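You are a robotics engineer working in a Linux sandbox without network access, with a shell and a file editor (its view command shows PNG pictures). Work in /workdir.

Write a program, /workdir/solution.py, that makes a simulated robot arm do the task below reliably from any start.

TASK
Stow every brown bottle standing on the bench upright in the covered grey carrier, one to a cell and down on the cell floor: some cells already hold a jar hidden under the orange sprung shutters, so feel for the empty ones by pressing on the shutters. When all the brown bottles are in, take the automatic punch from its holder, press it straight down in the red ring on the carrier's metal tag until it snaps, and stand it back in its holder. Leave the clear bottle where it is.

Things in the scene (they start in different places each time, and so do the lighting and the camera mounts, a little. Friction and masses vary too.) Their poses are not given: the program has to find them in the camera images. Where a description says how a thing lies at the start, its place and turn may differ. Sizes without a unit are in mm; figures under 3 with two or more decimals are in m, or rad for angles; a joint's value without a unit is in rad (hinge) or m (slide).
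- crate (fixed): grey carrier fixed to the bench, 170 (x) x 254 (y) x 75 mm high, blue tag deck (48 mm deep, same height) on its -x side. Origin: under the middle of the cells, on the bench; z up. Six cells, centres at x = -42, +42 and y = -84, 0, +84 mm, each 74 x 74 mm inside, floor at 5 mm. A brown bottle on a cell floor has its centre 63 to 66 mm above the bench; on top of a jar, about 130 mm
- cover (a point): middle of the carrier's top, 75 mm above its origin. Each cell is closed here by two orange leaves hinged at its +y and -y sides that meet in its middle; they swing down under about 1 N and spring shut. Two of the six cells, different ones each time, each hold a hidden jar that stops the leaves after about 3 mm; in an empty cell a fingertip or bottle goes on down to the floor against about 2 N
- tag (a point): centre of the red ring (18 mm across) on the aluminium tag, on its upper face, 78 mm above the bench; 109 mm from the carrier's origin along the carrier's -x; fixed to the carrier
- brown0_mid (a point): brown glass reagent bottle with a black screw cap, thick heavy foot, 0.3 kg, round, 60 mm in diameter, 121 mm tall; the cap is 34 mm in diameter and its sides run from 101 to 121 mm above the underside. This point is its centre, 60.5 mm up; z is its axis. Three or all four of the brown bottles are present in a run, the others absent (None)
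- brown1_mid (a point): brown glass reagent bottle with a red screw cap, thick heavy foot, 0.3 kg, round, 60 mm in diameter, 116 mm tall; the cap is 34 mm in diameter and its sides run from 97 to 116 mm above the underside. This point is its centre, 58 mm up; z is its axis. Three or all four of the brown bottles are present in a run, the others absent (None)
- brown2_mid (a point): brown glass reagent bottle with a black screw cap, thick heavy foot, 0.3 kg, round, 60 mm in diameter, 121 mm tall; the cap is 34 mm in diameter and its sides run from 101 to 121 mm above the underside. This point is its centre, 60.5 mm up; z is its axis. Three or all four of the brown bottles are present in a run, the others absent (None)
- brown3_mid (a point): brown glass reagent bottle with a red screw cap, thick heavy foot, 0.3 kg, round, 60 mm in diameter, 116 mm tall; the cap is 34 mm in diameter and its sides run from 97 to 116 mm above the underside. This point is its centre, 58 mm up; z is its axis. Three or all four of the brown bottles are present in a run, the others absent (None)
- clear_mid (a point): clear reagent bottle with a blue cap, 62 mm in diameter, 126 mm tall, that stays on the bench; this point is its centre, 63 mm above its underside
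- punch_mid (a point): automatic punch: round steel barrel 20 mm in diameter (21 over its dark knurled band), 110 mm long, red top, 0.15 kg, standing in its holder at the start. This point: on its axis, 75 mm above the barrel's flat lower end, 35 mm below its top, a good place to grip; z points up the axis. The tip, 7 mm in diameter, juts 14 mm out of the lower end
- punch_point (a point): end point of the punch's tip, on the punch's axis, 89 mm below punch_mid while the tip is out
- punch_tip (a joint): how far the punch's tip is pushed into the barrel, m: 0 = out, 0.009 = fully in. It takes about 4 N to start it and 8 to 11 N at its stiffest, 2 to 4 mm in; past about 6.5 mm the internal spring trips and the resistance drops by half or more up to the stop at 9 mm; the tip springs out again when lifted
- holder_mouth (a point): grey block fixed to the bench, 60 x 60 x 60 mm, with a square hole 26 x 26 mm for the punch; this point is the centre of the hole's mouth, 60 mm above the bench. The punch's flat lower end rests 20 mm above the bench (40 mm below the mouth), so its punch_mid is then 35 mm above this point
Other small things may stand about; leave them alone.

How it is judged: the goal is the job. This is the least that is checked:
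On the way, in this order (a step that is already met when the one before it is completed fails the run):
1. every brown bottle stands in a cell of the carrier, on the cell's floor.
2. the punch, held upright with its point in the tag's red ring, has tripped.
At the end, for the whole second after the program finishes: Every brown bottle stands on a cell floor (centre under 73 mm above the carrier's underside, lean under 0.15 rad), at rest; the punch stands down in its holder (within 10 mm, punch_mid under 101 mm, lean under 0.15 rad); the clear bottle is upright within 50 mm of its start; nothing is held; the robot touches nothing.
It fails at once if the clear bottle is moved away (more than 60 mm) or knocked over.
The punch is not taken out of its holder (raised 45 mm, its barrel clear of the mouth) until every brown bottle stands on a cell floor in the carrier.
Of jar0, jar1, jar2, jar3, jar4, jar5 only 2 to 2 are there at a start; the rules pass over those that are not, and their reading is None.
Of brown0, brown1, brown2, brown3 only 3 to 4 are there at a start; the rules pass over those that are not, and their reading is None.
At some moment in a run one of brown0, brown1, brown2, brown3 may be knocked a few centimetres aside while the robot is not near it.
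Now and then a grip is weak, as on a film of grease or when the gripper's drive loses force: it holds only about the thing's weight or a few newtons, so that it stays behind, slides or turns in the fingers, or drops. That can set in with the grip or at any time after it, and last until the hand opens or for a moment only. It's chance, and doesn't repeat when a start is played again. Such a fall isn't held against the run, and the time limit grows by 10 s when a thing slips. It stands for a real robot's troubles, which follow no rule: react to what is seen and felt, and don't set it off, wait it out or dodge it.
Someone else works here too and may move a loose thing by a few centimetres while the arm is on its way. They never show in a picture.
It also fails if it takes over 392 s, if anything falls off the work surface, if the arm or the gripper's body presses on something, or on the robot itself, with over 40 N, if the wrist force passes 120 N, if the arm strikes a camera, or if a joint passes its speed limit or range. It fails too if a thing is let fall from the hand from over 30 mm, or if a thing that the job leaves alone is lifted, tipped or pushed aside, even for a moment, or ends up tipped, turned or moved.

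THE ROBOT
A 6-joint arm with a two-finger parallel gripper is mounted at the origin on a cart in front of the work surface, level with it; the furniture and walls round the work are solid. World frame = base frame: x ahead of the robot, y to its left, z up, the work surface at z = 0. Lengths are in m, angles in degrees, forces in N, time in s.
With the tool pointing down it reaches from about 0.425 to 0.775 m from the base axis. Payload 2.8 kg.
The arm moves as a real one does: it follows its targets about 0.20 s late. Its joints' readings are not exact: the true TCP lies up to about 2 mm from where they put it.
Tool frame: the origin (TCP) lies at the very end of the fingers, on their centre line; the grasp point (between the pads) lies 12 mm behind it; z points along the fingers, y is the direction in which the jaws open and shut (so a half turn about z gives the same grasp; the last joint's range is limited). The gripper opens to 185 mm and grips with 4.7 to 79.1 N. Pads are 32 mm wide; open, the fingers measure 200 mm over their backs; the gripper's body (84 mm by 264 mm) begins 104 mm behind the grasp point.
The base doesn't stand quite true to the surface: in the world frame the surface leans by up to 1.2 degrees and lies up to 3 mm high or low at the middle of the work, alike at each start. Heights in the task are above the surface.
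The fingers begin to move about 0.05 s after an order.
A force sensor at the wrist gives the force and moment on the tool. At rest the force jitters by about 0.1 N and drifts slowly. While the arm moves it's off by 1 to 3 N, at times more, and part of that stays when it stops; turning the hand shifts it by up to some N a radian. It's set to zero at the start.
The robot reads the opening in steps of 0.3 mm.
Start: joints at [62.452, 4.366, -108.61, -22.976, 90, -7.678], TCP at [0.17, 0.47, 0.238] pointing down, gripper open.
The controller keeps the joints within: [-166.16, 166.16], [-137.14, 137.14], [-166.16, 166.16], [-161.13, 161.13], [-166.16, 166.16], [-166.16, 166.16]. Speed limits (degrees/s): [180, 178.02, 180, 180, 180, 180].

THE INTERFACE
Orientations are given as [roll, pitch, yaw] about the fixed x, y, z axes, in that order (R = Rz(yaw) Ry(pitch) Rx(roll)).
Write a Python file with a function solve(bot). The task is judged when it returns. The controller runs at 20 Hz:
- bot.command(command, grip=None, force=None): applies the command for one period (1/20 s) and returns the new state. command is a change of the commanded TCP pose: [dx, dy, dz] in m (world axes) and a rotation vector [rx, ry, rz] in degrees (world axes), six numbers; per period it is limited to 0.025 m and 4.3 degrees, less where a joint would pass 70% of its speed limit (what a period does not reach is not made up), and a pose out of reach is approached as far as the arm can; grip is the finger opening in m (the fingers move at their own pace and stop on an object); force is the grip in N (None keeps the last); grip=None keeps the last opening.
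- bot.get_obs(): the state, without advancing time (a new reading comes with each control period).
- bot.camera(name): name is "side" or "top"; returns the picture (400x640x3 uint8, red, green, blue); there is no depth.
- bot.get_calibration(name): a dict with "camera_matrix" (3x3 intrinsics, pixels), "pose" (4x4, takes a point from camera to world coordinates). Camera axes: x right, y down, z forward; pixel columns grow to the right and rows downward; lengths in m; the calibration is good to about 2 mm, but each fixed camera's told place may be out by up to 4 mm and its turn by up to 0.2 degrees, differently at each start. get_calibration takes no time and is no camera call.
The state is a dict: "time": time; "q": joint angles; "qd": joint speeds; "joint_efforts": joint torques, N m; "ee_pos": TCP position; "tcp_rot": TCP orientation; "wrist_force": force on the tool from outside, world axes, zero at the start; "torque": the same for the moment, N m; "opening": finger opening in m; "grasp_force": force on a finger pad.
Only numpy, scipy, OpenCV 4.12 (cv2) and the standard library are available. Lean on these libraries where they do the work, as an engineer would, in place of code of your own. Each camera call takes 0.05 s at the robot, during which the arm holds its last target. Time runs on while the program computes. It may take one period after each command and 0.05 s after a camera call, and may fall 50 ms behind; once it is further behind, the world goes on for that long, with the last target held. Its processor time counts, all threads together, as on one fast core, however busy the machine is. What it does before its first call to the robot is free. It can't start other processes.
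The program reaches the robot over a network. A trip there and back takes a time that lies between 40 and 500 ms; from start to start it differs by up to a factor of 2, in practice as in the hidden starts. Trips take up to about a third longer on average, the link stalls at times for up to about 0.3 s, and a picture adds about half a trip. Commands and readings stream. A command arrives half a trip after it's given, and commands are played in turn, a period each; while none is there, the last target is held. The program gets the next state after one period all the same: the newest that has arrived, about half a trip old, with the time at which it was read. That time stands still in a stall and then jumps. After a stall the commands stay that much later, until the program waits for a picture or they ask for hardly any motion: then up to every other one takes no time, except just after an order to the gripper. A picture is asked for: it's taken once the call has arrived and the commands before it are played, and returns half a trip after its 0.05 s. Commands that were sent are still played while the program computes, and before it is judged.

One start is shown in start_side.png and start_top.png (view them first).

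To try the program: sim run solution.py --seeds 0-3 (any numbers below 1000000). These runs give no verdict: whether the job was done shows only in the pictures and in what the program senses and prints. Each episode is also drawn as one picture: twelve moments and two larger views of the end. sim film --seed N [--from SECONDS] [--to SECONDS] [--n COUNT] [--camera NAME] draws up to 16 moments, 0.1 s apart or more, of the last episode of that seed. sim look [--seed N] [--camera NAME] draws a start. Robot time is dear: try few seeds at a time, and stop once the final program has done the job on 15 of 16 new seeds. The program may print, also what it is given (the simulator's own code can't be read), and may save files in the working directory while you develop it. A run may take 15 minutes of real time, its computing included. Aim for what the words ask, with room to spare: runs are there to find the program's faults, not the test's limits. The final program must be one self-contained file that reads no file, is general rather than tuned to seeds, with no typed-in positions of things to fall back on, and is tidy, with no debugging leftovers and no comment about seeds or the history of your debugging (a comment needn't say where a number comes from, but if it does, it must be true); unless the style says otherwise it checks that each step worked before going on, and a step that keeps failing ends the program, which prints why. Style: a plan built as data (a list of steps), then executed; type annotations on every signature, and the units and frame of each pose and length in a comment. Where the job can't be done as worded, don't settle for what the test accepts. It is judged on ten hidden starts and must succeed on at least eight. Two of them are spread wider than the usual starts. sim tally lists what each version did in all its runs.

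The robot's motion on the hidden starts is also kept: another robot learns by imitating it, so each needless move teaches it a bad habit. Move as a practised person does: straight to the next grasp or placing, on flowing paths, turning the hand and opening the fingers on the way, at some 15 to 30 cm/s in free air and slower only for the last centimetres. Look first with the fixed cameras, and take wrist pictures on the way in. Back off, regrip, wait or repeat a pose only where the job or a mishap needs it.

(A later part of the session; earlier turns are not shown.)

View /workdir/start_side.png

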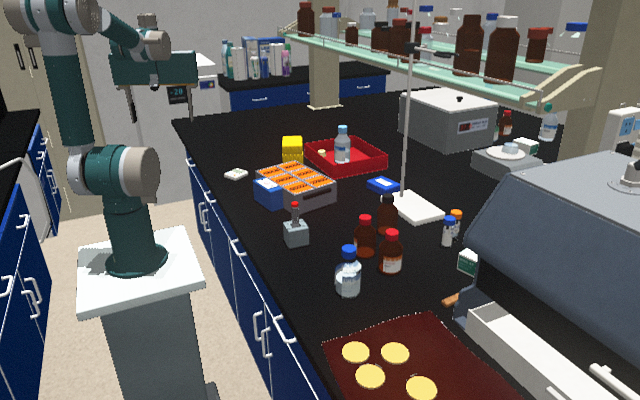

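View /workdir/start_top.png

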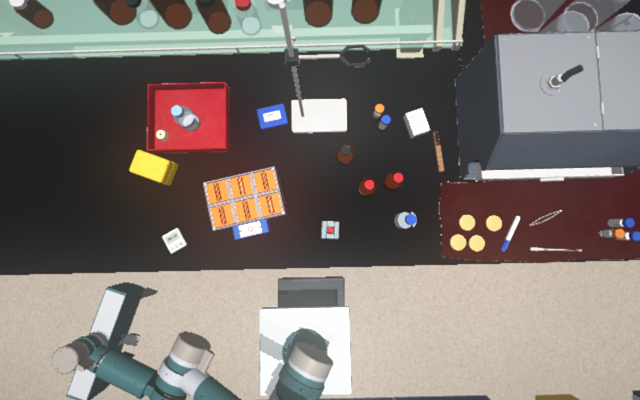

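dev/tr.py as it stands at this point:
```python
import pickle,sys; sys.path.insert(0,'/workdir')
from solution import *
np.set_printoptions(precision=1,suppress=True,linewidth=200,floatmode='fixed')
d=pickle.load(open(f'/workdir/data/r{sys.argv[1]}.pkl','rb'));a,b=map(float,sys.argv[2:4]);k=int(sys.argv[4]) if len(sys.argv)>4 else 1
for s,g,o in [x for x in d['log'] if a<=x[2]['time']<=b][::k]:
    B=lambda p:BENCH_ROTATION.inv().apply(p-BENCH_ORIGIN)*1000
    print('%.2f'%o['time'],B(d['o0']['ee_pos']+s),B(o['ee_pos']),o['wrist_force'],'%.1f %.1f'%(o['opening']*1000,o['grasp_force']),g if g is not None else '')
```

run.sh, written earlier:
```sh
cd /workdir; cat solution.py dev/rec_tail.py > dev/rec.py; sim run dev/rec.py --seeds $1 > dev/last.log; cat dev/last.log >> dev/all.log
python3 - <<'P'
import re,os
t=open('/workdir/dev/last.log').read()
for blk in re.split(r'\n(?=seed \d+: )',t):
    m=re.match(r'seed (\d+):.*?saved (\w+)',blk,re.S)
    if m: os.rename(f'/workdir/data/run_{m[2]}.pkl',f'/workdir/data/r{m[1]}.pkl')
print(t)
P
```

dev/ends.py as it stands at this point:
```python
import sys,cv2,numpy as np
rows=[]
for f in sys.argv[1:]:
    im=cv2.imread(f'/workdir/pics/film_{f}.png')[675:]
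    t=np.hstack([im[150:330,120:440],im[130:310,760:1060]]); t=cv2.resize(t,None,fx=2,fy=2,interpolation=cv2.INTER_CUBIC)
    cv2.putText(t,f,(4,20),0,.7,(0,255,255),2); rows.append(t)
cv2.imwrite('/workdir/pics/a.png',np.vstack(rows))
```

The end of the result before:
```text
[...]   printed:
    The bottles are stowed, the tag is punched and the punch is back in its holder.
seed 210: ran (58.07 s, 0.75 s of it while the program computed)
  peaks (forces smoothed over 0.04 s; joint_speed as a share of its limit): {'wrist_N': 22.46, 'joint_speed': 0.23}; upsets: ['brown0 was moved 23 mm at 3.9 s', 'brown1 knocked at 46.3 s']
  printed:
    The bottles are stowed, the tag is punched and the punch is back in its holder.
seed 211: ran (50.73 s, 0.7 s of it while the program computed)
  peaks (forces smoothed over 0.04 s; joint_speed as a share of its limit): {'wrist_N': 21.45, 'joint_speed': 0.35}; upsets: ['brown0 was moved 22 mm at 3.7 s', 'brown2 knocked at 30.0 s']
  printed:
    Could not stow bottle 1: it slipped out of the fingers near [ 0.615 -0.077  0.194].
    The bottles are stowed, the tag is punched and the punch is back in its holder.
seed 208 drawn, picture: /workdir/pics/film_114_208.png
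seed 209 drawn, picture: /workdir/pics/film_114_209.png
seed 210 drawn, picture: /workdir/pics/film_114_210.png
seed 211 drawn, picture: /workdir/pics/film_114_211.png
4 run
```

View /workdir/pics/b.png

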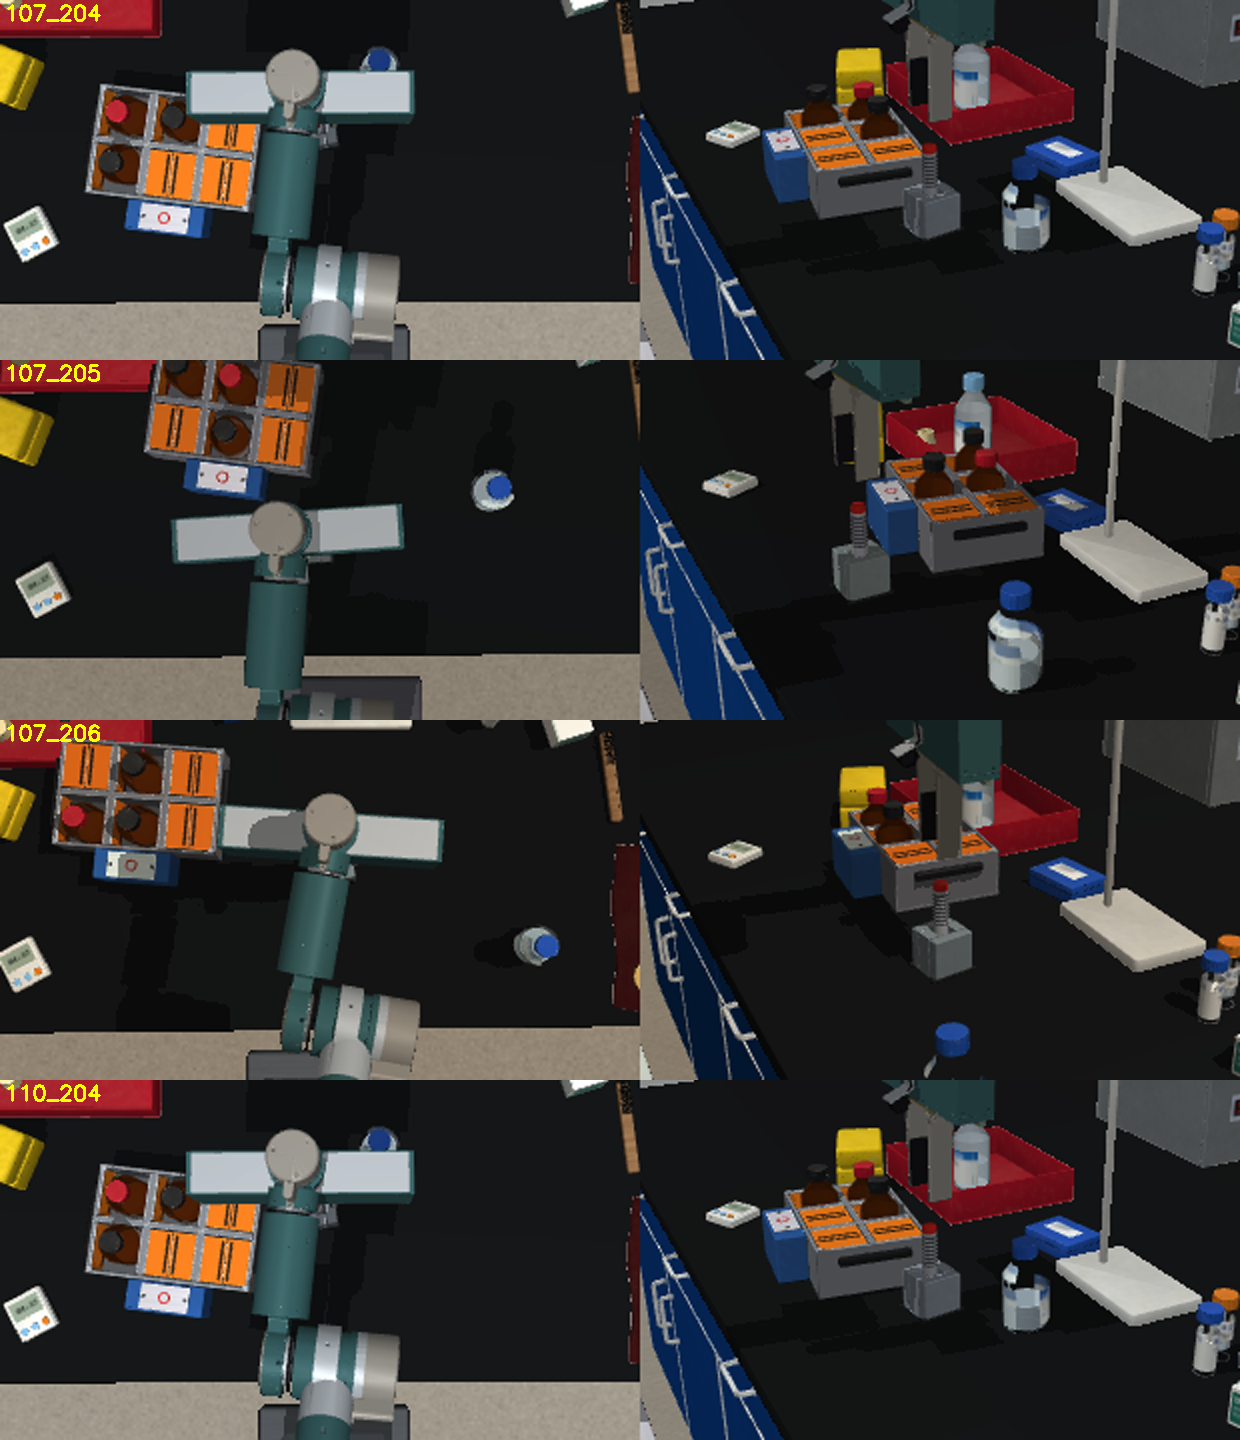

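```bash
cd /workdir && sed -i 's/im\[150:330,120:440\],im\[130:310,760:1060\]/im[120:330,120:440],im[130:340,760:1060]/' dev/ends.py; python3 dev/ends.py 114_208 114_209 114_210 114_211; sim tally | tail -5
```

View /workdir/pics/a.png

View /workdir/pics/film_114_211.png

```text
version 32, solution.py: 8 runs, on seeds 200-207; peak wrist force 47 N, highest fall 0 mm, largest shift of a thing to be left alone 0 mm
version 33, dev/rec.py: 1 runs, on seeds 207; peak wrist force 54 N, highest fall 0 mm, largest shift of a thing to be left alone 0 mm
version 34, dev/rec.py: 1 runs, on seeds 207; peak wrist force 22 N, highest fall 9 mm, largest shift of a thing to be left alone 0 mm
version 35, dev/rec.py: 1 runs, on seeds 204; peak wrist force 42 N, highest fall 0 mm, largest shift of a thing to be left alone 0 mm
version 36, solution.py as it stands: 4 runs, on seeds 208-211; peak wrist force 22 N, highest fall 58 mm, largest shift of a thing to be left alone 0 mm
```

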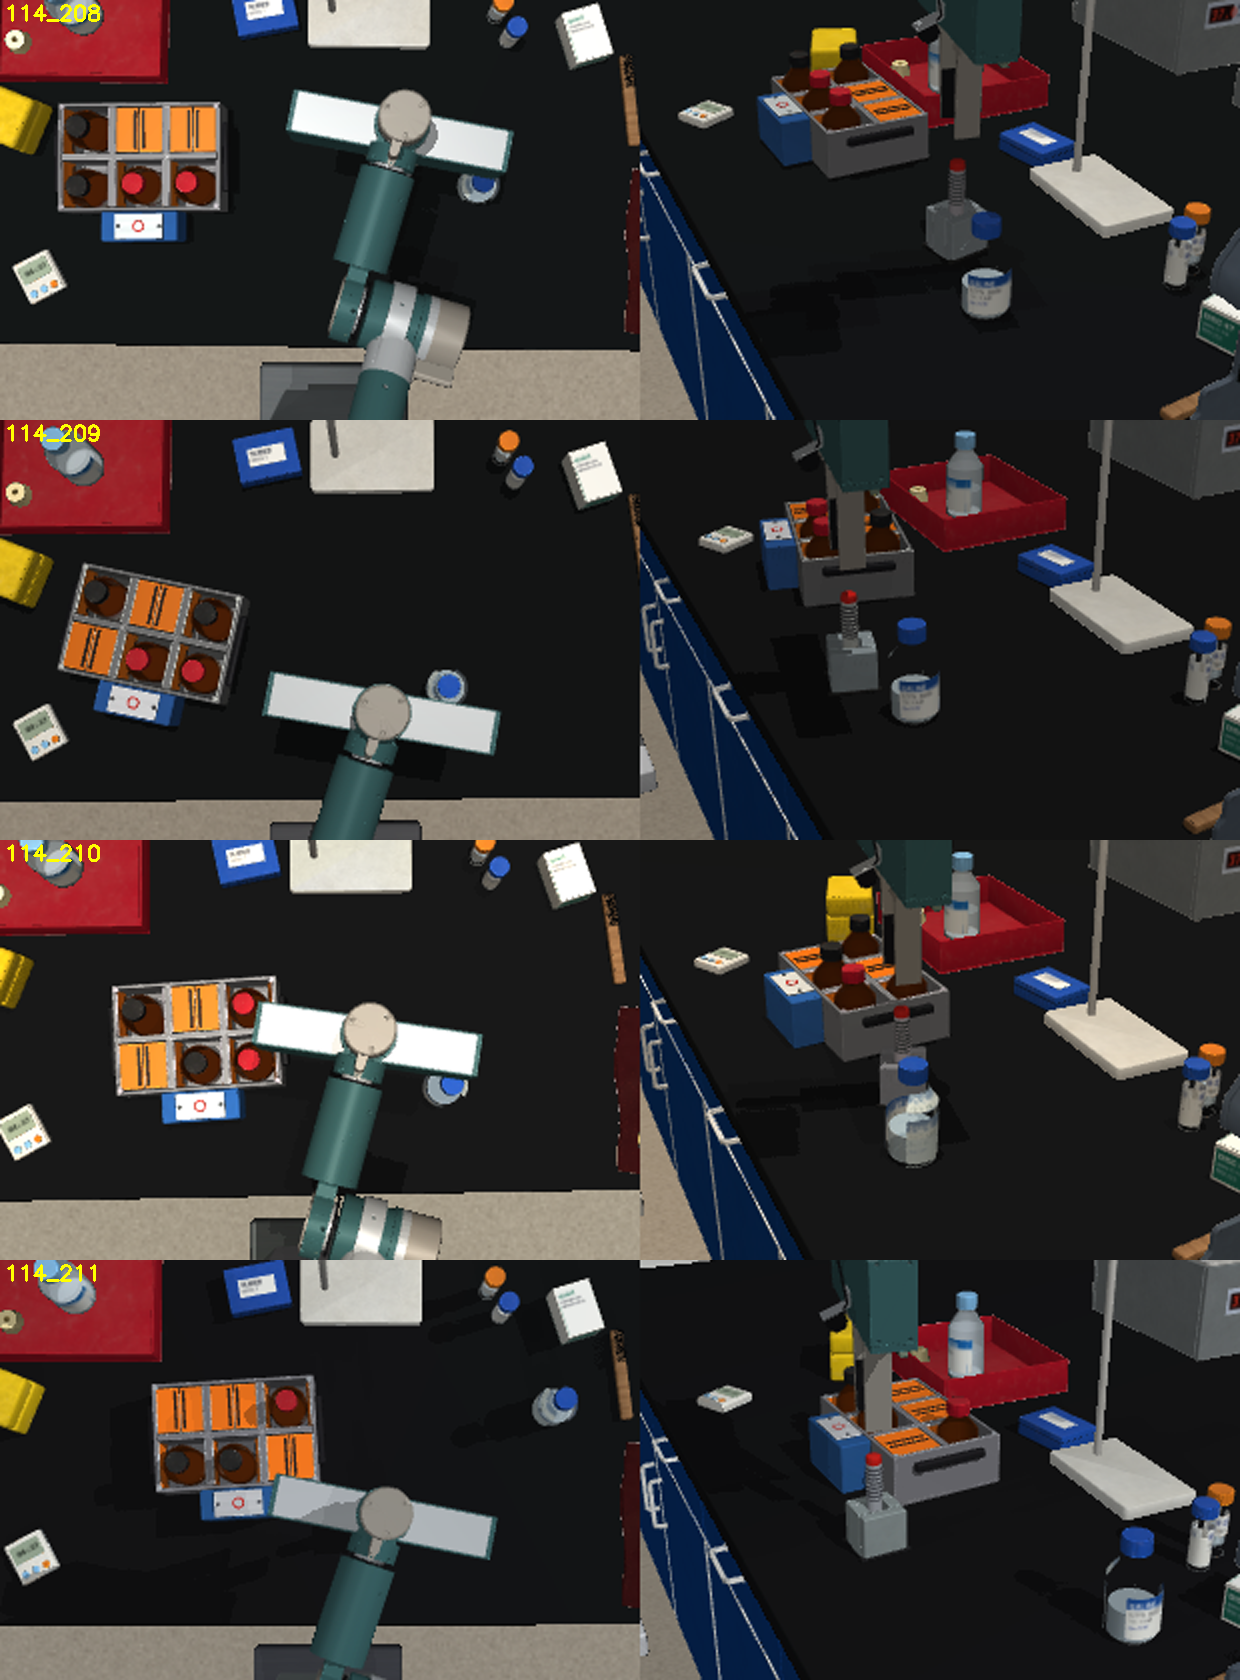

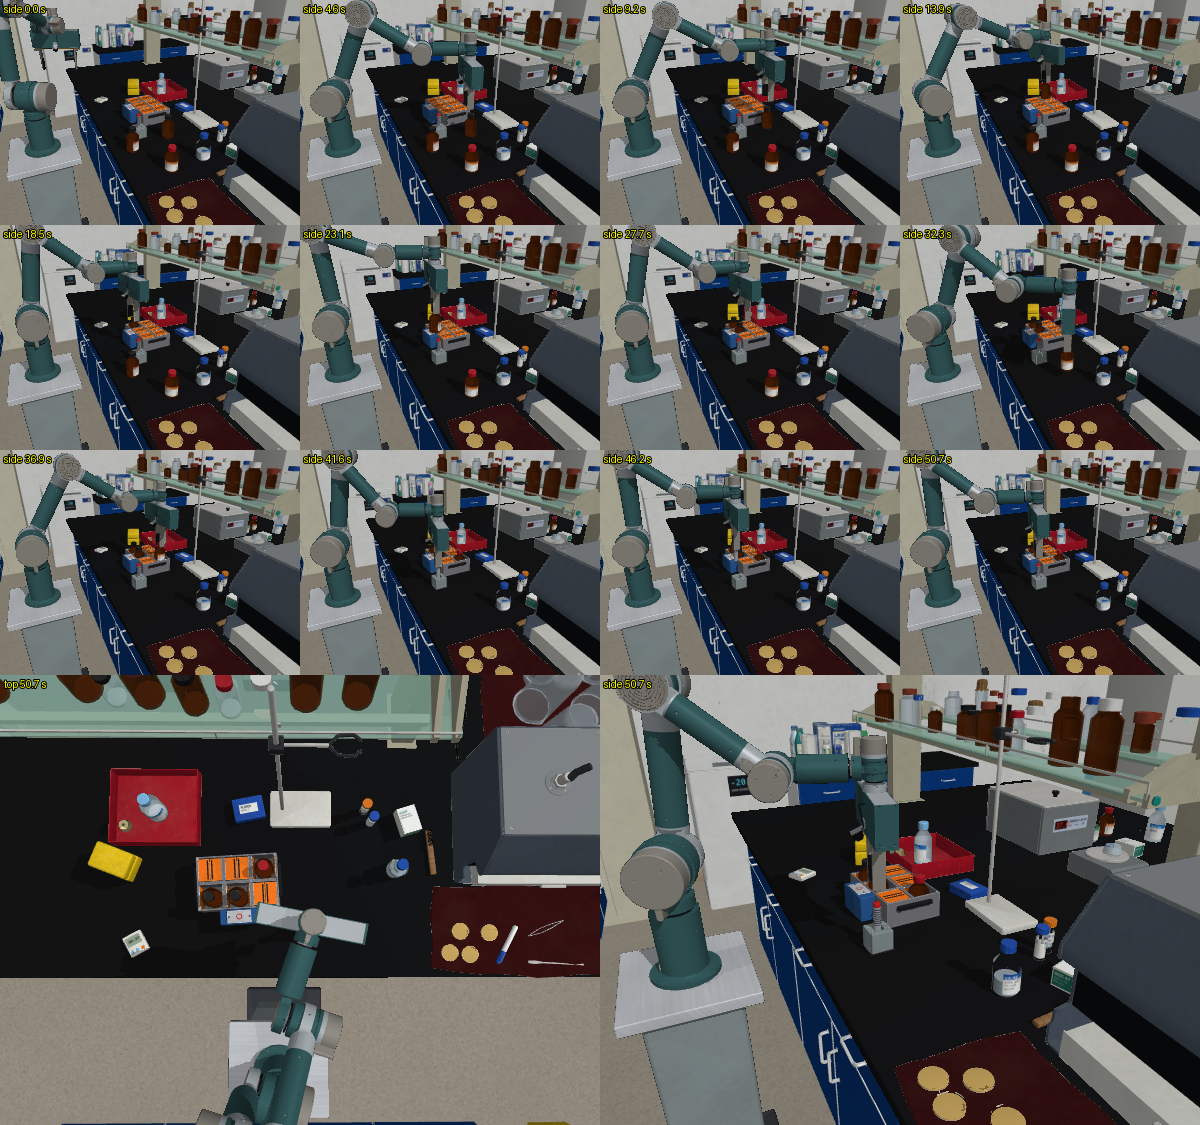

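```bash
cd /workdir && sim film --seed 211 --from 3.4 --to 7.2 --n 12 --camera side | tee /tmp/f; cp $(awk '{print $2}' /tmp/f) pics/b.png; bash dev/run.sh 211; python3 dev/tr.py 211 3.4 8 2;  python3 - <<'E'
import pickle,sys; sys.path.insert(0,'/workdir')
import numpy as np
d=pickle.load(open('/workdir/data/r211.pkl','rb'))
for s,g,o in d['log'][60:170:4]: print('%.2f'%o['time'],np.round(o['ee_pos'],3),np.round(o['torque'],3),round(o['opening'],4))
E
```

View /workdir/pics/b.png

```text
picture: /workdir/pics/part_7_211.png
seed 211: ran (47.03 s, 0.56 s of it while the program computed)
  peaks (forces smoothed over 0.04 s; joint_speed as a share of its limit): {'wrist_N': 21.42, 'joint_speed': 0.35}; upsets: ['brown0 was moved 22 mm at 3.7 s', 'brown2 knocked at 30.0 s']
  printed:
    The bottles are stowed, the tag is punched and the punch is back in its holder.
    saved a8ebe2
seed 211 drawn, picture: /workdir/pics/film_115_211.png
1 run

3.43 [ 566.8 -109.2  170.8] [492.8   1.4 184.7] [ 0.1 -1.2  1.0] 68.0 0.0 
3.54 [ 577.2 -125.2  168.7] [508.2 -21.8 181.7] [ 0.0 -0.4  0.3] 68.0 0.0 
3.62 [ 584.6 -136.6  167.2] [519.4 -38.0 180.0] [-0.2 -1.3 -0.7] 68.0 0.0 
3.74 [ 589.0 -143.5  166.3] [538.4 -65.2 177.7] [-1.4 -1.1  1.1] 68.0 0.0 
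3.83 [ 590.5 -145.8  166.0] [551.2 -84.7 175.2] [-0.5  0.1  0.2] 68.0 0.0 
4.37 [ 593.0 -145.0  165.3] [ 589.3 -143.5  167.2] [-0.7 -1.0  0.4] 68.0 0.0 
4.46 [ 600.0 -142.9  162.2] [ 590.0 -144.3  167.2] [-0.7 -1.0 -0.0] 68.0 0.0 
4.58 [ 607.6 -140.5  154.3] [ 590.9 -144.7  167.0] [-1.1 -1.0  0.2] 68.0 0.0 
4.67 [ 611.5 -139.3  142.2] [ 592.8 -145.4  166.5] [-1.5 -0.9  0.3] 68.0 0.0 
4.74 [ 611.9 -139.2  127.5] [ 596.1 -145.8  164.9] [-1.6 -1.3  1.1] 68.0 0.0 
4.88 [ 611.9 -139.2  115.6] [ 603.7 -142.8  156.0] [-0.2 -1.0  0.6] 68.0 0.0 
4.97 [ 611.9 -139.2  109.0] [ 609.0 -141.1  147.2] [-1.4 -0.9  0.1] 68.0 0.0 
5.08 [ 611.9 -139.2  104.1] [ 613.6 -140.8  135.7] [ 0.0 -1.4  0.1] 68.0 0.0 
5.17 [ 611.9 -139.2   99.8] [ 613.7 -140.2  124.3] [-1.0 -1.1 -0.4] 68.0 0.0 
5.24 [ 611.9 -139.2   99.0] [ 613.4 -140.0  116.9] [-0.6 -1.0 -0.9] 68.0 0.0 0.0
5.38 [ 611.9 -139.2   99.0] [ 612.9 -139.5  108.1] [-0.7 -1.4 -0.3] 68.0 0.0 
5.84 [ 611.9 -139.2   99.8] [ 612.6 -139.1  100.7] [-1.5 -1.1  2.6] 33.1 13.4 
5.94 [ 611.9 -139.2  105.1] [ 612.6 -139.1  100.7] [-1.6 -0.9  4.0] 33.1 13.4 
6.04 [ 611.9 -139.2  116.1] [ 612.6 -139.1  100.7] [-1.6 -0.9  4.3] 33.1 13.4 
6.14 [ 611.9 -138.1  132.4] [ 612.5 -139.0  100.6] [-0.5 -0.9  7.9] 33.1 13.6 
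6.23 [ 612.2 -132.9  152.3] [ 609.8 -138.1  101.1] [-0.4 -1.8 -4.0] 33.1 13.4 
6.33 [ 612.7 -123.0  169.2] [ 607.7 -137.2  107.7] [-1.4 -1.1 -4.0] 33.1 13.6 
6.44 [ 613.4 -108.6  183.2] [ 609.2 -136.4  123.5] [-0.2 -2.2 -3.3] 33.1 13.6 
6.54 [614.4 -88.9 194.2] [ 610.0 -132.5  140.7] [-1.2 -1.8 -2.4] 33.1 13.6 
6.64 [615.6 -64.4 201.9] [ 611.1 -124.6  158.0] [ 0.2 -1.7 -1.7] 33.1 13.6 
6.72 [616.8 -38.9 206.1] [ 611.9 -115.6  169.5] [ 0.1 -1.3 -2.0] 33.1 13.6 
6.83 [618.1 -13.3 209.9] [613.1 -96.1 184.4] [-1.1 -1.1 -2.5] 33.1 13.6 
6.93 [619.4  12.3 213.7] [614.4 -74.5 193.6] [-0.7 -2.7 -1.9] 33.1 13.6 
7.04 [620.6  37.9 217.5] [615.6 -48.3 200.2] [-0.3 -1.4 -1.7] 33.1 13.6 
7.10 [621.9  63.5 221.3] [616.2 -33.7 202.8] [ 0.0 -0.8 -1.6] 33.1 13.6 
7.22 [623.2  89.1 225.1] [617.6  -2.1 207.8] [-1.8 -0.6 -2.2] 33.1 13.6 
7.34 [624.4 114.7 228.9] [619.0  27.6 213.1] [-1.1 -0.5 -2.4] 33.1 13.6 
7.42 [625.7 140.3 232.1] [620.3  48.8 218.3] [-0.4 -1.2 -3.5] 33.1 13.6 
7.53 [626.9 165.4 232.3] [621.8  74.3 223.1] [-0.7 -1.5 -2.9] 33.1 13.6 
7.63 [627.9 185.1 228.1] [623.0 101.9 227.1] [ 0.1 -1.4 -2.9] 33.1 13.6 
7.69 [628.6 198.7 220.6] [623.8 116.9 229.1] [-1.0 -1.0 -2.1] 33.1 13.6 
7.69 [629.0 207.4 209.6] [623.8 116.9 229.1] [-1.0 -1.0 -2.1] 33.1 13.6 
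7.69 [629.2 211.8 195.4] [623.8 116.9 229.1] [-1.0 -1.0 -2.1] 33.1 13.6 
3.54 [ 0.508 -0.019  0.181] [ 0.004  0.002 -0.016] 0.068
3.74 [ 0.538 -0.063  0.177] [-0.008 -0.01  -0.024] 0.068
4.37 [ 0.589 -0.141  0.168] [-0.034 -0.024 -0.021] 0.068
4.58 [ 0.59  -0.142  0.168] [ 0.001  0.023 -0.029] 0.068
4.74 [ 0.596 -0.143  0.166] [-0.045  0.026 -0.032] 0.068
4.97 [ 0.609 -0.139  0.148] [ 0.026  0.014 -0.016] 0.068
5.17 [ 0.613 -0.138  0.125] [ 0.005  0.002 -0.021] 0.068
5.38 [ 0.613 -0.138  0.109] [-0.004 -0.004 -0.017] 0.068
5.94 [ 0.612 -0.138  0.101] [ 0.035  0.194 -0.052] 0.0331
6.14 [ 0.612 -0.138  0.101] [ 0.014 -0.008 -0.036] 0.0331
6.33 [ 0.607 -0.136  0.108] [ 0.054  0.251 -0.025] 0.0331
6.54 [ 0.61  -0.13   0.141] [-0.084  0.04  -0.021] 0.0331
6.72 [ 0.611 -0.113  0.17 ] [-0.104  0.016 -0.023] 0.0331
6.93 [ 0.614 -0.072  0.193] [-0.058 -0.001 -0.034] 0.0331
7.10 [ 0.616 -0.031  0.202] [-0.007 -0.009 -0.016] 0.0331
7.34 [0.619 0.031 0.212] [ 0.004 -0.011 -0.029] 0.0331
7.53 [0.621 0.077 0.221] [-0.    -0.021 -0.02 ] 0.0331
7.69 [0.623 0.12  0.226] [ 0.003  0.002 -0.019] 0.0331
7.69 [0.623 0.12  0.226] [ 0.003  0.002 -0.019] 0.0331
8.12 [0.627 0.187 0.225] [-0.092 -0.034 -0.023] 0.0331
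8.34 [0.63  0.204 0.214] [ 0.06   0.001 -0.021] 0.0331
8.52 [0.631 0.213 0.194] [ 0.063  0.049 -0.019] 0.0331
8.74 [0.63  0.215 0.176] [ 0.013  0.02  -0.007] 0.0331
8.94 [0.63  0.215 0.17 ] [ 0.002 -0.006 -0.009] 0.0331
9.13 [0.632 0.215 0.169] [-0.508  0.351 -0.022] 0.0328
9.34 [0.632 0.215 0.169] [-0.544  0.399 -0.025] 0.0328
9.54 [0.627 0.214 0.172] [-0.01   0.063 -0.014] 0.0328
9.73 [0.622 0.215 0.19 ] [ 0.058 -0.291 -0.003] 0.0328
```

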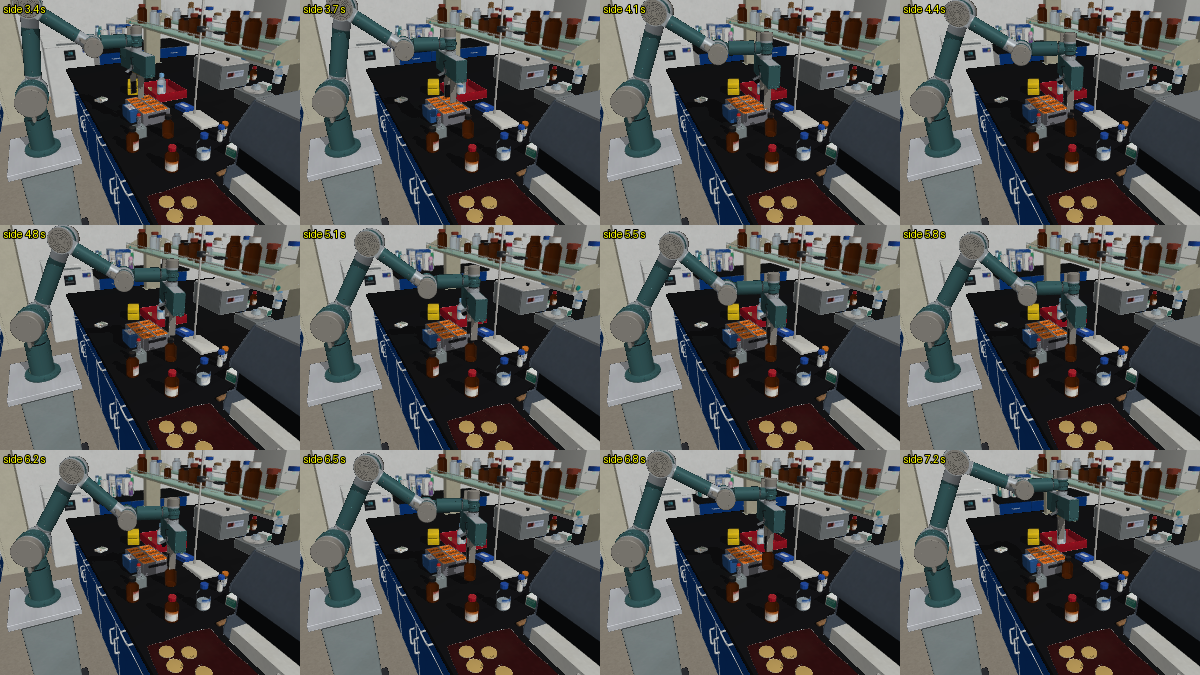

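```bash
cd /workdir && sim run solution.py --seeds 212-215 | tee /tmp/o; python3 dev/ends.py $(grep -o 'film_[0-9_]*' /tmp/o | sed 's/film_//')
```

View /workdir/pics/a.png

```text
seed 212: ran (47.43 s, 0.51 s of it while the program computed)
  peaks (forces smoothed over 0.04 s; joint_speed as a share of its limit): {'wrist_N': 16.98, 'joint_speed': 0.26}
  printed:
    The bottles are stowed, the tag is punched and the punch is back in its holder.
seed 213: ran (46.05 s, 0.57 s of it while the program computed)
  peaks (forces smoothed over 0.04 s; joint_speed as a share of its limit): {'wrist_N': 22.02, 'joint_speed': 0.22}
  printed:
    The bottles are stowed, the tag is punched and the punch is back in its holder.
seed 214: ran (63.45 s, 0.72 s of it while the program computed)
  peaks (forces smoothed over 0.04 s; joint_speed as a share of its limit): {'wrist_N': 21.72, 'joint_speed': 0.24}; upsets: ['brown0 was moved 24 mm at 3.4 s', 'brown3 knocked at 24.4 s']
  printed:
    Could not pick up bottle 1: the bottle is no longer where it was.
    The bottles are stowed, the tag is punched and the punch is back in its holder.
seed 215: ran (66.11 s, 0.94 s of it while the program computed)
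  peaks (forces smoothed over 0.04 s; joint_speed as a share of its limit): {'wrist_N': 19.36, 'joint_speed': 0.3}; upsets: ['brown0 was moved 25 mm at 17.0 s', 'brown0 knocked at 60.4 s']
  printed:
    Could not stow bottle 1: it slipped out of the fingers near [ 0.714 -0.011  0.128].
    Could not stow bottle 2: it slipped out of the fingers near [ 0.534 -0.178  0.12 ].
    The bottles are stowed, the tag is punched and the punch is back in its holder.
seed 212 drawn, picture: /workdir/pics/film_119_212.png
seed 213 drawn, picture: /workdir/pics/film_119_213.png
seed 214 drawn, picture: /workdir/pics/film_119_214.png
seed 215 drawn, picture: /workdir/pics/film_119_215.png
4 run
```

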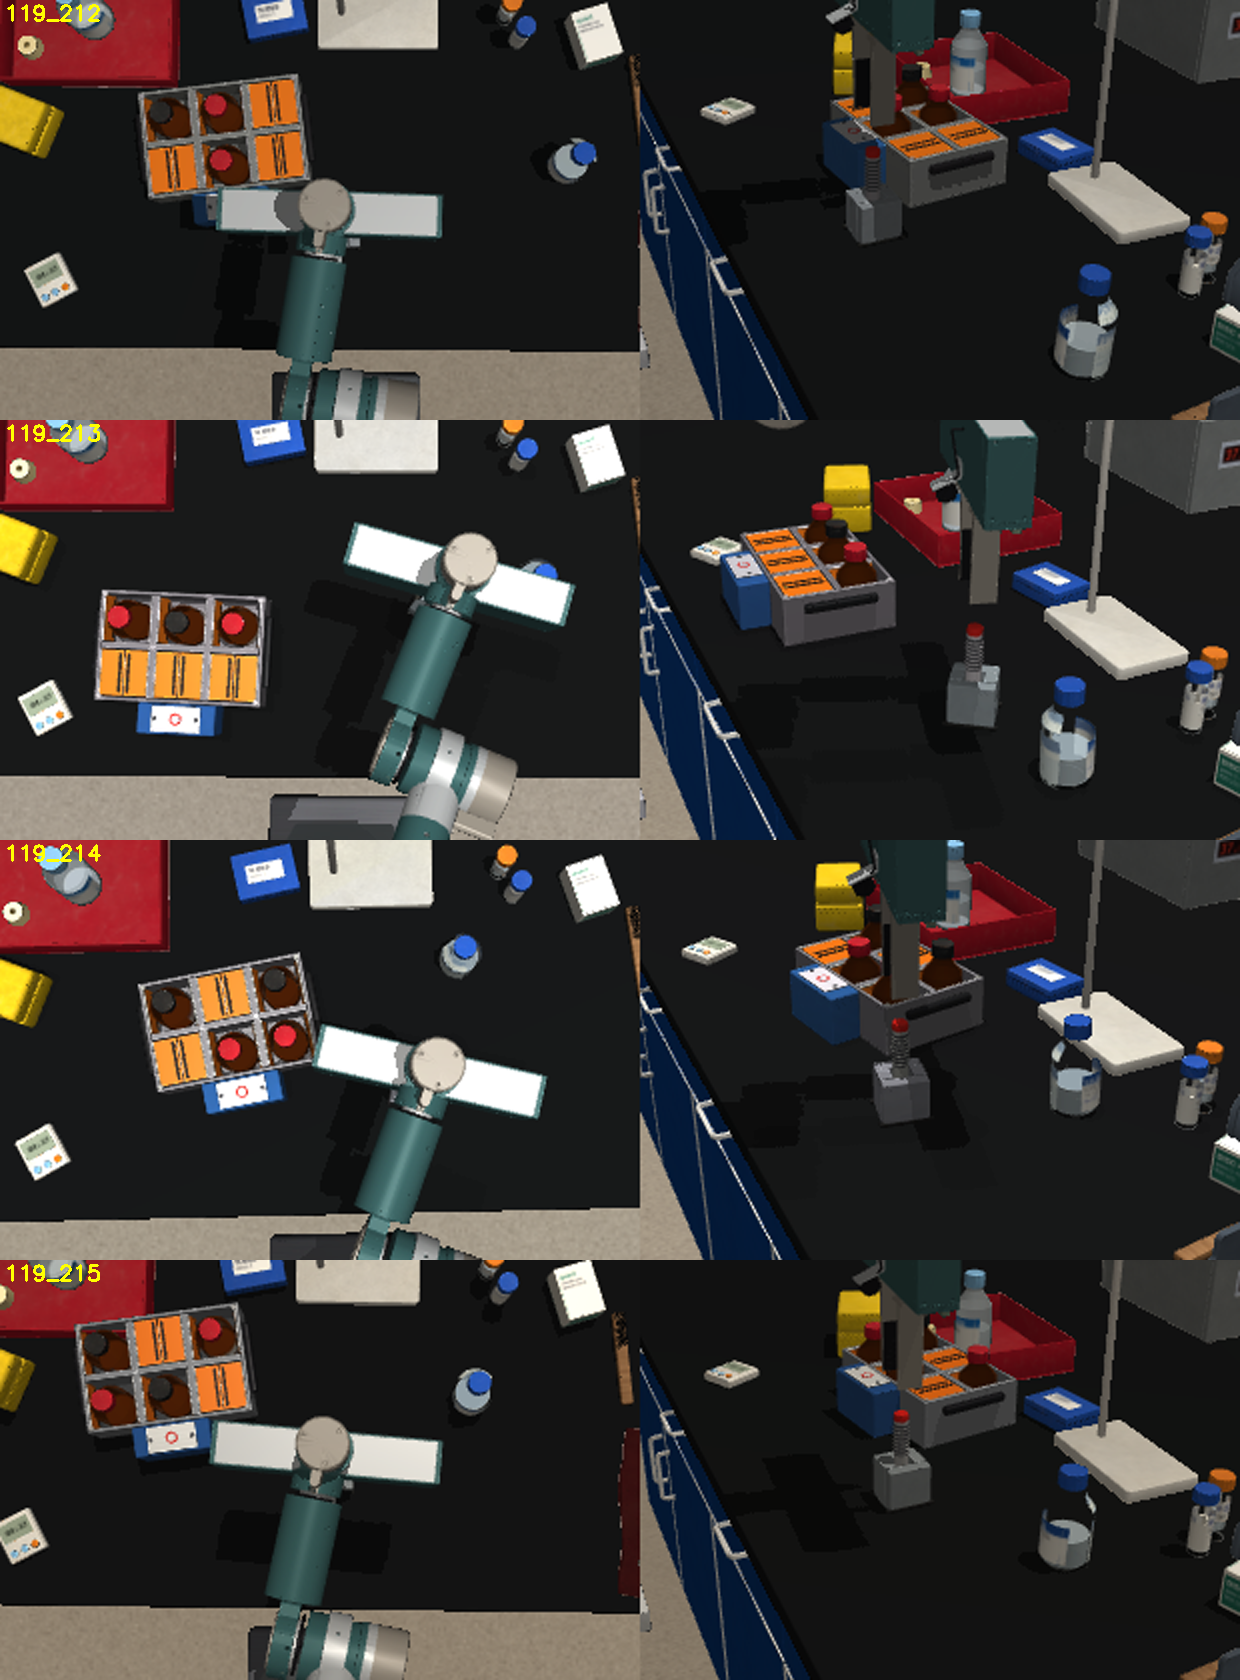

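```bash
cd /workdir && sim run solution.py --seeds 216-219 | tee /tmp/o; python3 dev/ends.py $(grep -o 'film_[0-9_]*' /tmp/o | sed 's/film_//')
```

View /workdir/pics/a.png

```text
seed 216: ran (66.36 s, 0.73 s of it while the program computed)
  peaks (forces smoothed over 0.04 s; joint_speed as a share of its limit): {'wrist_N': 38.14, 'joint_speed': 0.26}; upsets: ['brown0 was moved 17 mm at 4.9 s', 'brown3 knocked at 19.5 s']
  printed:
    The bottles are stowed, the tag is punched and the punch is back in its holder.
seed 217: ran (46.64 s, 0.53 s of it while the program computed)
  peaks (forces smoothed over 0.04 s; joint_speed as a share of its limit): {'wrist_N': 20.42, 'joint_speed': 0.29}; upsets: ['brown1 knocked at 23.8 s']
  printed:
    The bottles are stowed, the tag is punched and the punch is back in its holder.
seed 218: ran (57.7 s, 0.73 s of it while the program computed)
  peaks (forces smoothed over 0.04 s; joint_speed as a share of its limit): {'wrist_N': 20.26, 'joint_speed': 0.24}; upsets: ['brown0 was moved 30 mm at 3.4 s', 'brown2 knocked at 15.1 s']
  printed:
    The bottles are stowed, the tag is punched and the punch is back in its holder.
seed 219: ran (51.82 s, 0.62 s of it while the program computed)
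  peaks (forces smoothed over 0.04 s; joint_speed as a share of its limit): {'wrist_N': 23.07, 'joint_speed': 0.24}; upsets: ['brown3 knocked at 16.3 s', 'brown1 was moved 19 mm at 28.7 s']
  printed:
    Could not stow bottle 1: it slipped out of the fingers near [ 0.59  -0.061  0.125].
    The bottles are stowed, the tag is punched and the punch is back in its holder.
seed 216 drawn, picture: /workdir/pics/film_123_216.png
seed 217 drawn, picture: /workdir/pics/film_123_217.png
seed 218 drawn, picture: /workdir/pics/film_123_218.png
seed 219 drawn, picture: /workdir/pics/film_123_219.png
4 run
```

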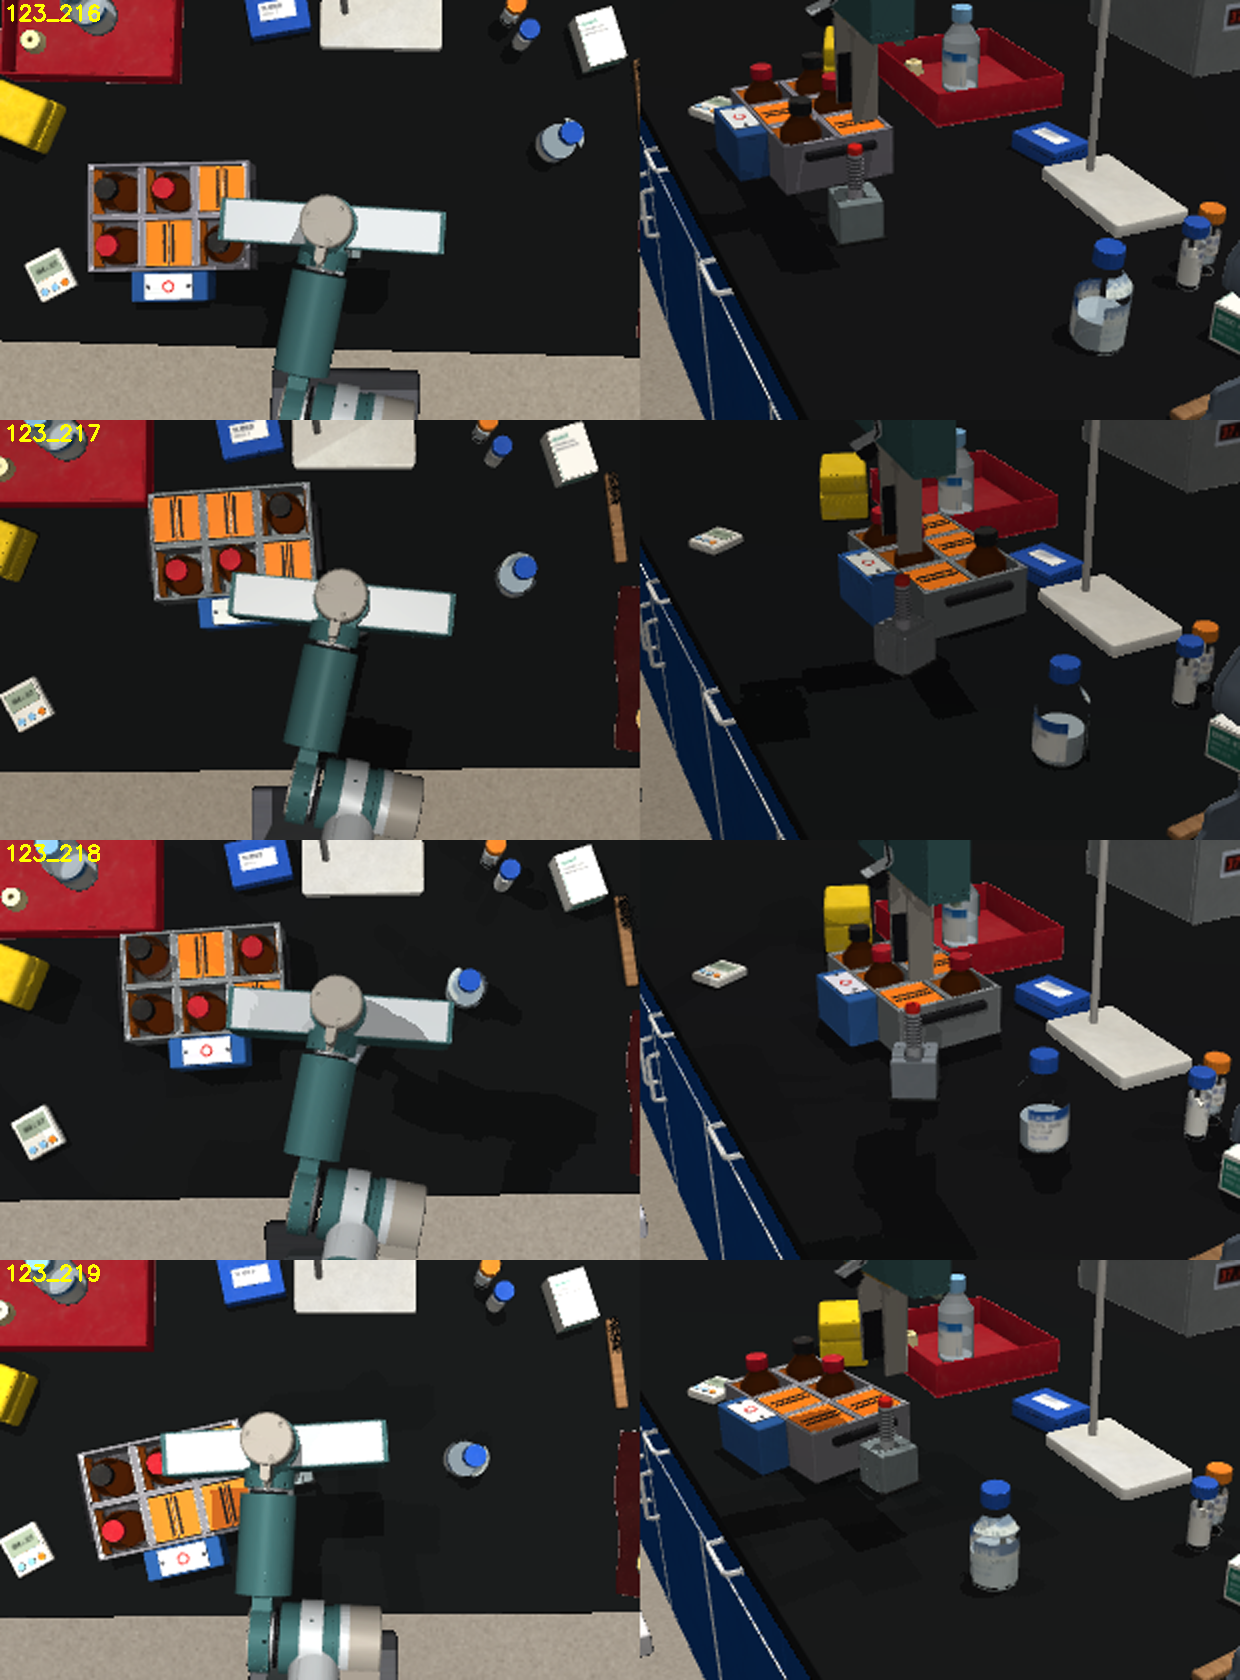

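```bash
cd /workdir && sim run solution.py --seeds 220-223 | tee /tmp/o; python3 dev/ends.py $(grep -o 'film_[0-9_]*' /tmp/o | sed 's/film_//'); sim tally | tail -3
```

View /workdir/pics/a.png

```text
seed 220: ran (60.73 s, 0.79 s of it while the program computed)
  peaks (forces smoothed over 0.04 s; joint_speed as a share of its limit): {'wrist_N': 21.33, 'joint_speed': 0.28}; upsets: ['brown3 knocked at 8.8 s']
  printed:
    The bottles are stowed, the tag is punched and the punch is back in its holder.
seed 221: ran (56.15 s, 0.84 s of it while the program computed)
  peaks (forces smoothed over 0.04 s; joint_speed as a share of its limit): {'wrist_N': 22.31, 'joint_speed': 0.28}; upsets: ['brown0 was moved 17 mm at 3.6 s']
  printed:
    The bottles are stowed, the tag is punched and the punch is back in its holder.
seed 222: ran (58.58 s, 0.67 s of it while the program computed)
  peaks (forces smoothed over 0.04 s; joint_speed as a share of its limit): {'wrist_N': 19.89, 'joint_speed': 0.3}; upsets: ['brown0 was moved 31 mm at 4.1 s', 'brown0 knocked at 35.7 s']
  printed:
    The bottles are stowed, the tag is punched and the punch is back in its holder.
seed 223: ran (56.8 s, 0.77 s of it while the program computed)
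  peaks (forces smoothed over 0.04 s; joint_speed as a share of its limit): {'wrist_N': 16.29, 'joint_speed': 0.27}; upsets: ['brown0 was moved 23 mm at 25.6 s', 'brown0 knocked at 45.1 s']
  printed:
    The bottles are stowed, the tag is punched and the punch is back in its holder.
seed 220 drawn, picture: /workdir/pics/film_127_220.png
seed 221 drawn, picture: /workdir/pics/film_127_221.png
seed 222 drawn, picture: /workdir/pics/film_127_222.png
seed 223 drawn, picture: /workdir/pics/film_127_223.png
4 run
version 35, dev/rec.py: 1 runs, on seeds 204; peak wrist force 42 N, highest fall 0 mm, largest shift of a thing to be left alone 0 mm
version 36, solution.py as it stands: 16 runs, on seeds 208-223; peak wrist force 38 N, highest fall 58 mm, largest shift of a thing to be left alone 0 mm
version 37, dev/rec.py: 1 runs, on seeds 211; peak wrist force 21 N, highest fall 0 mm, largest shift of a thing to be left alone 0 mm
```

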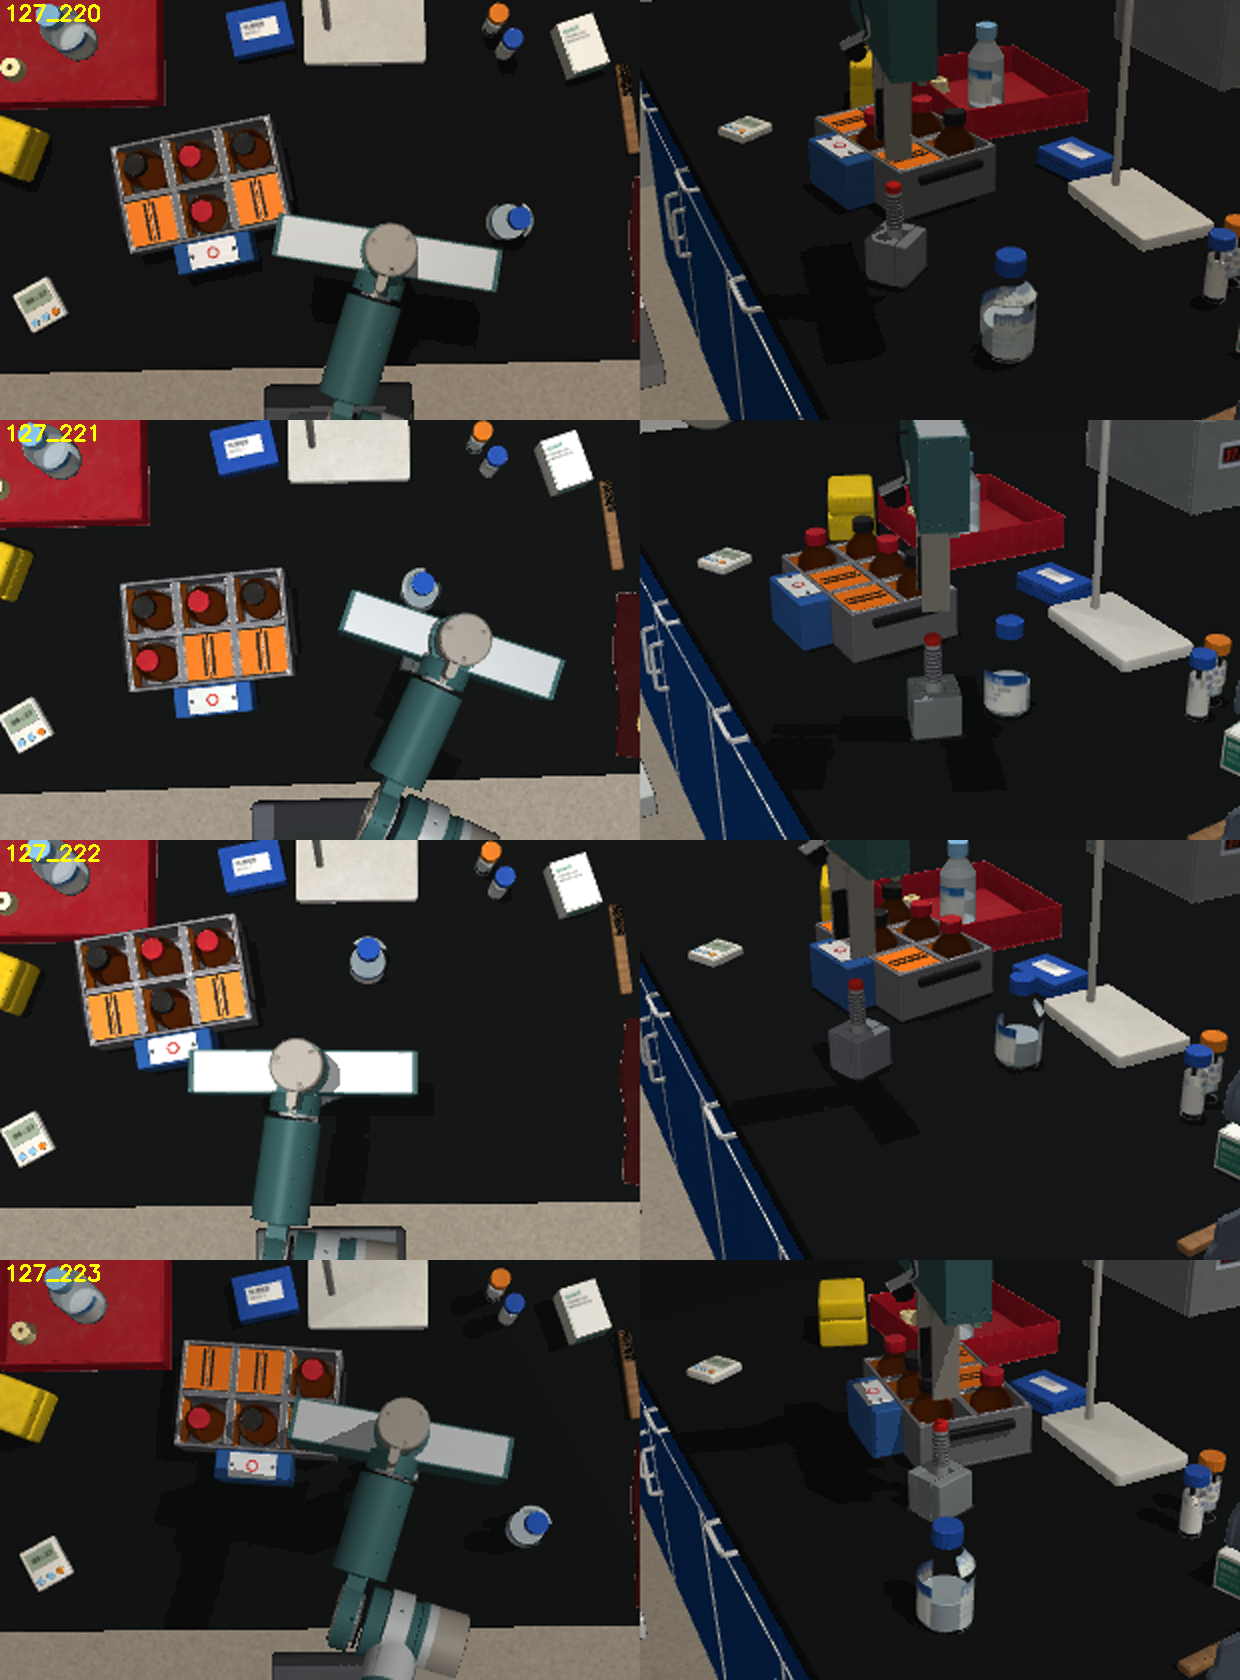

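```bash
cd /workdir && python3 -m pyflakes solution.py; grep -niE 'DBG|seed|debug|open\(|pickle|TODO' solution.py; grep -n 'print(' solution.py; awk 'length>120' solution.py | wc -l; wc -l solution.py; sim tally | grep "as it stands"
```

```text
1128:                print(f"Could not {step.name}: {mishap}.")
1130:                    print(f"Stopping, as that step has failed {MAX_FAILURES} times.")
1133:    print("The bottles are stowed, the tag is punched and the punch is back in its holder.")
0
1137 solution.py
version 36, solution.py as it stands: 16 runs, on seeds 208-223; peak wrist force 38 N, highest fall 58 mm, largest shift of a thing to be left alone 0 mm
```

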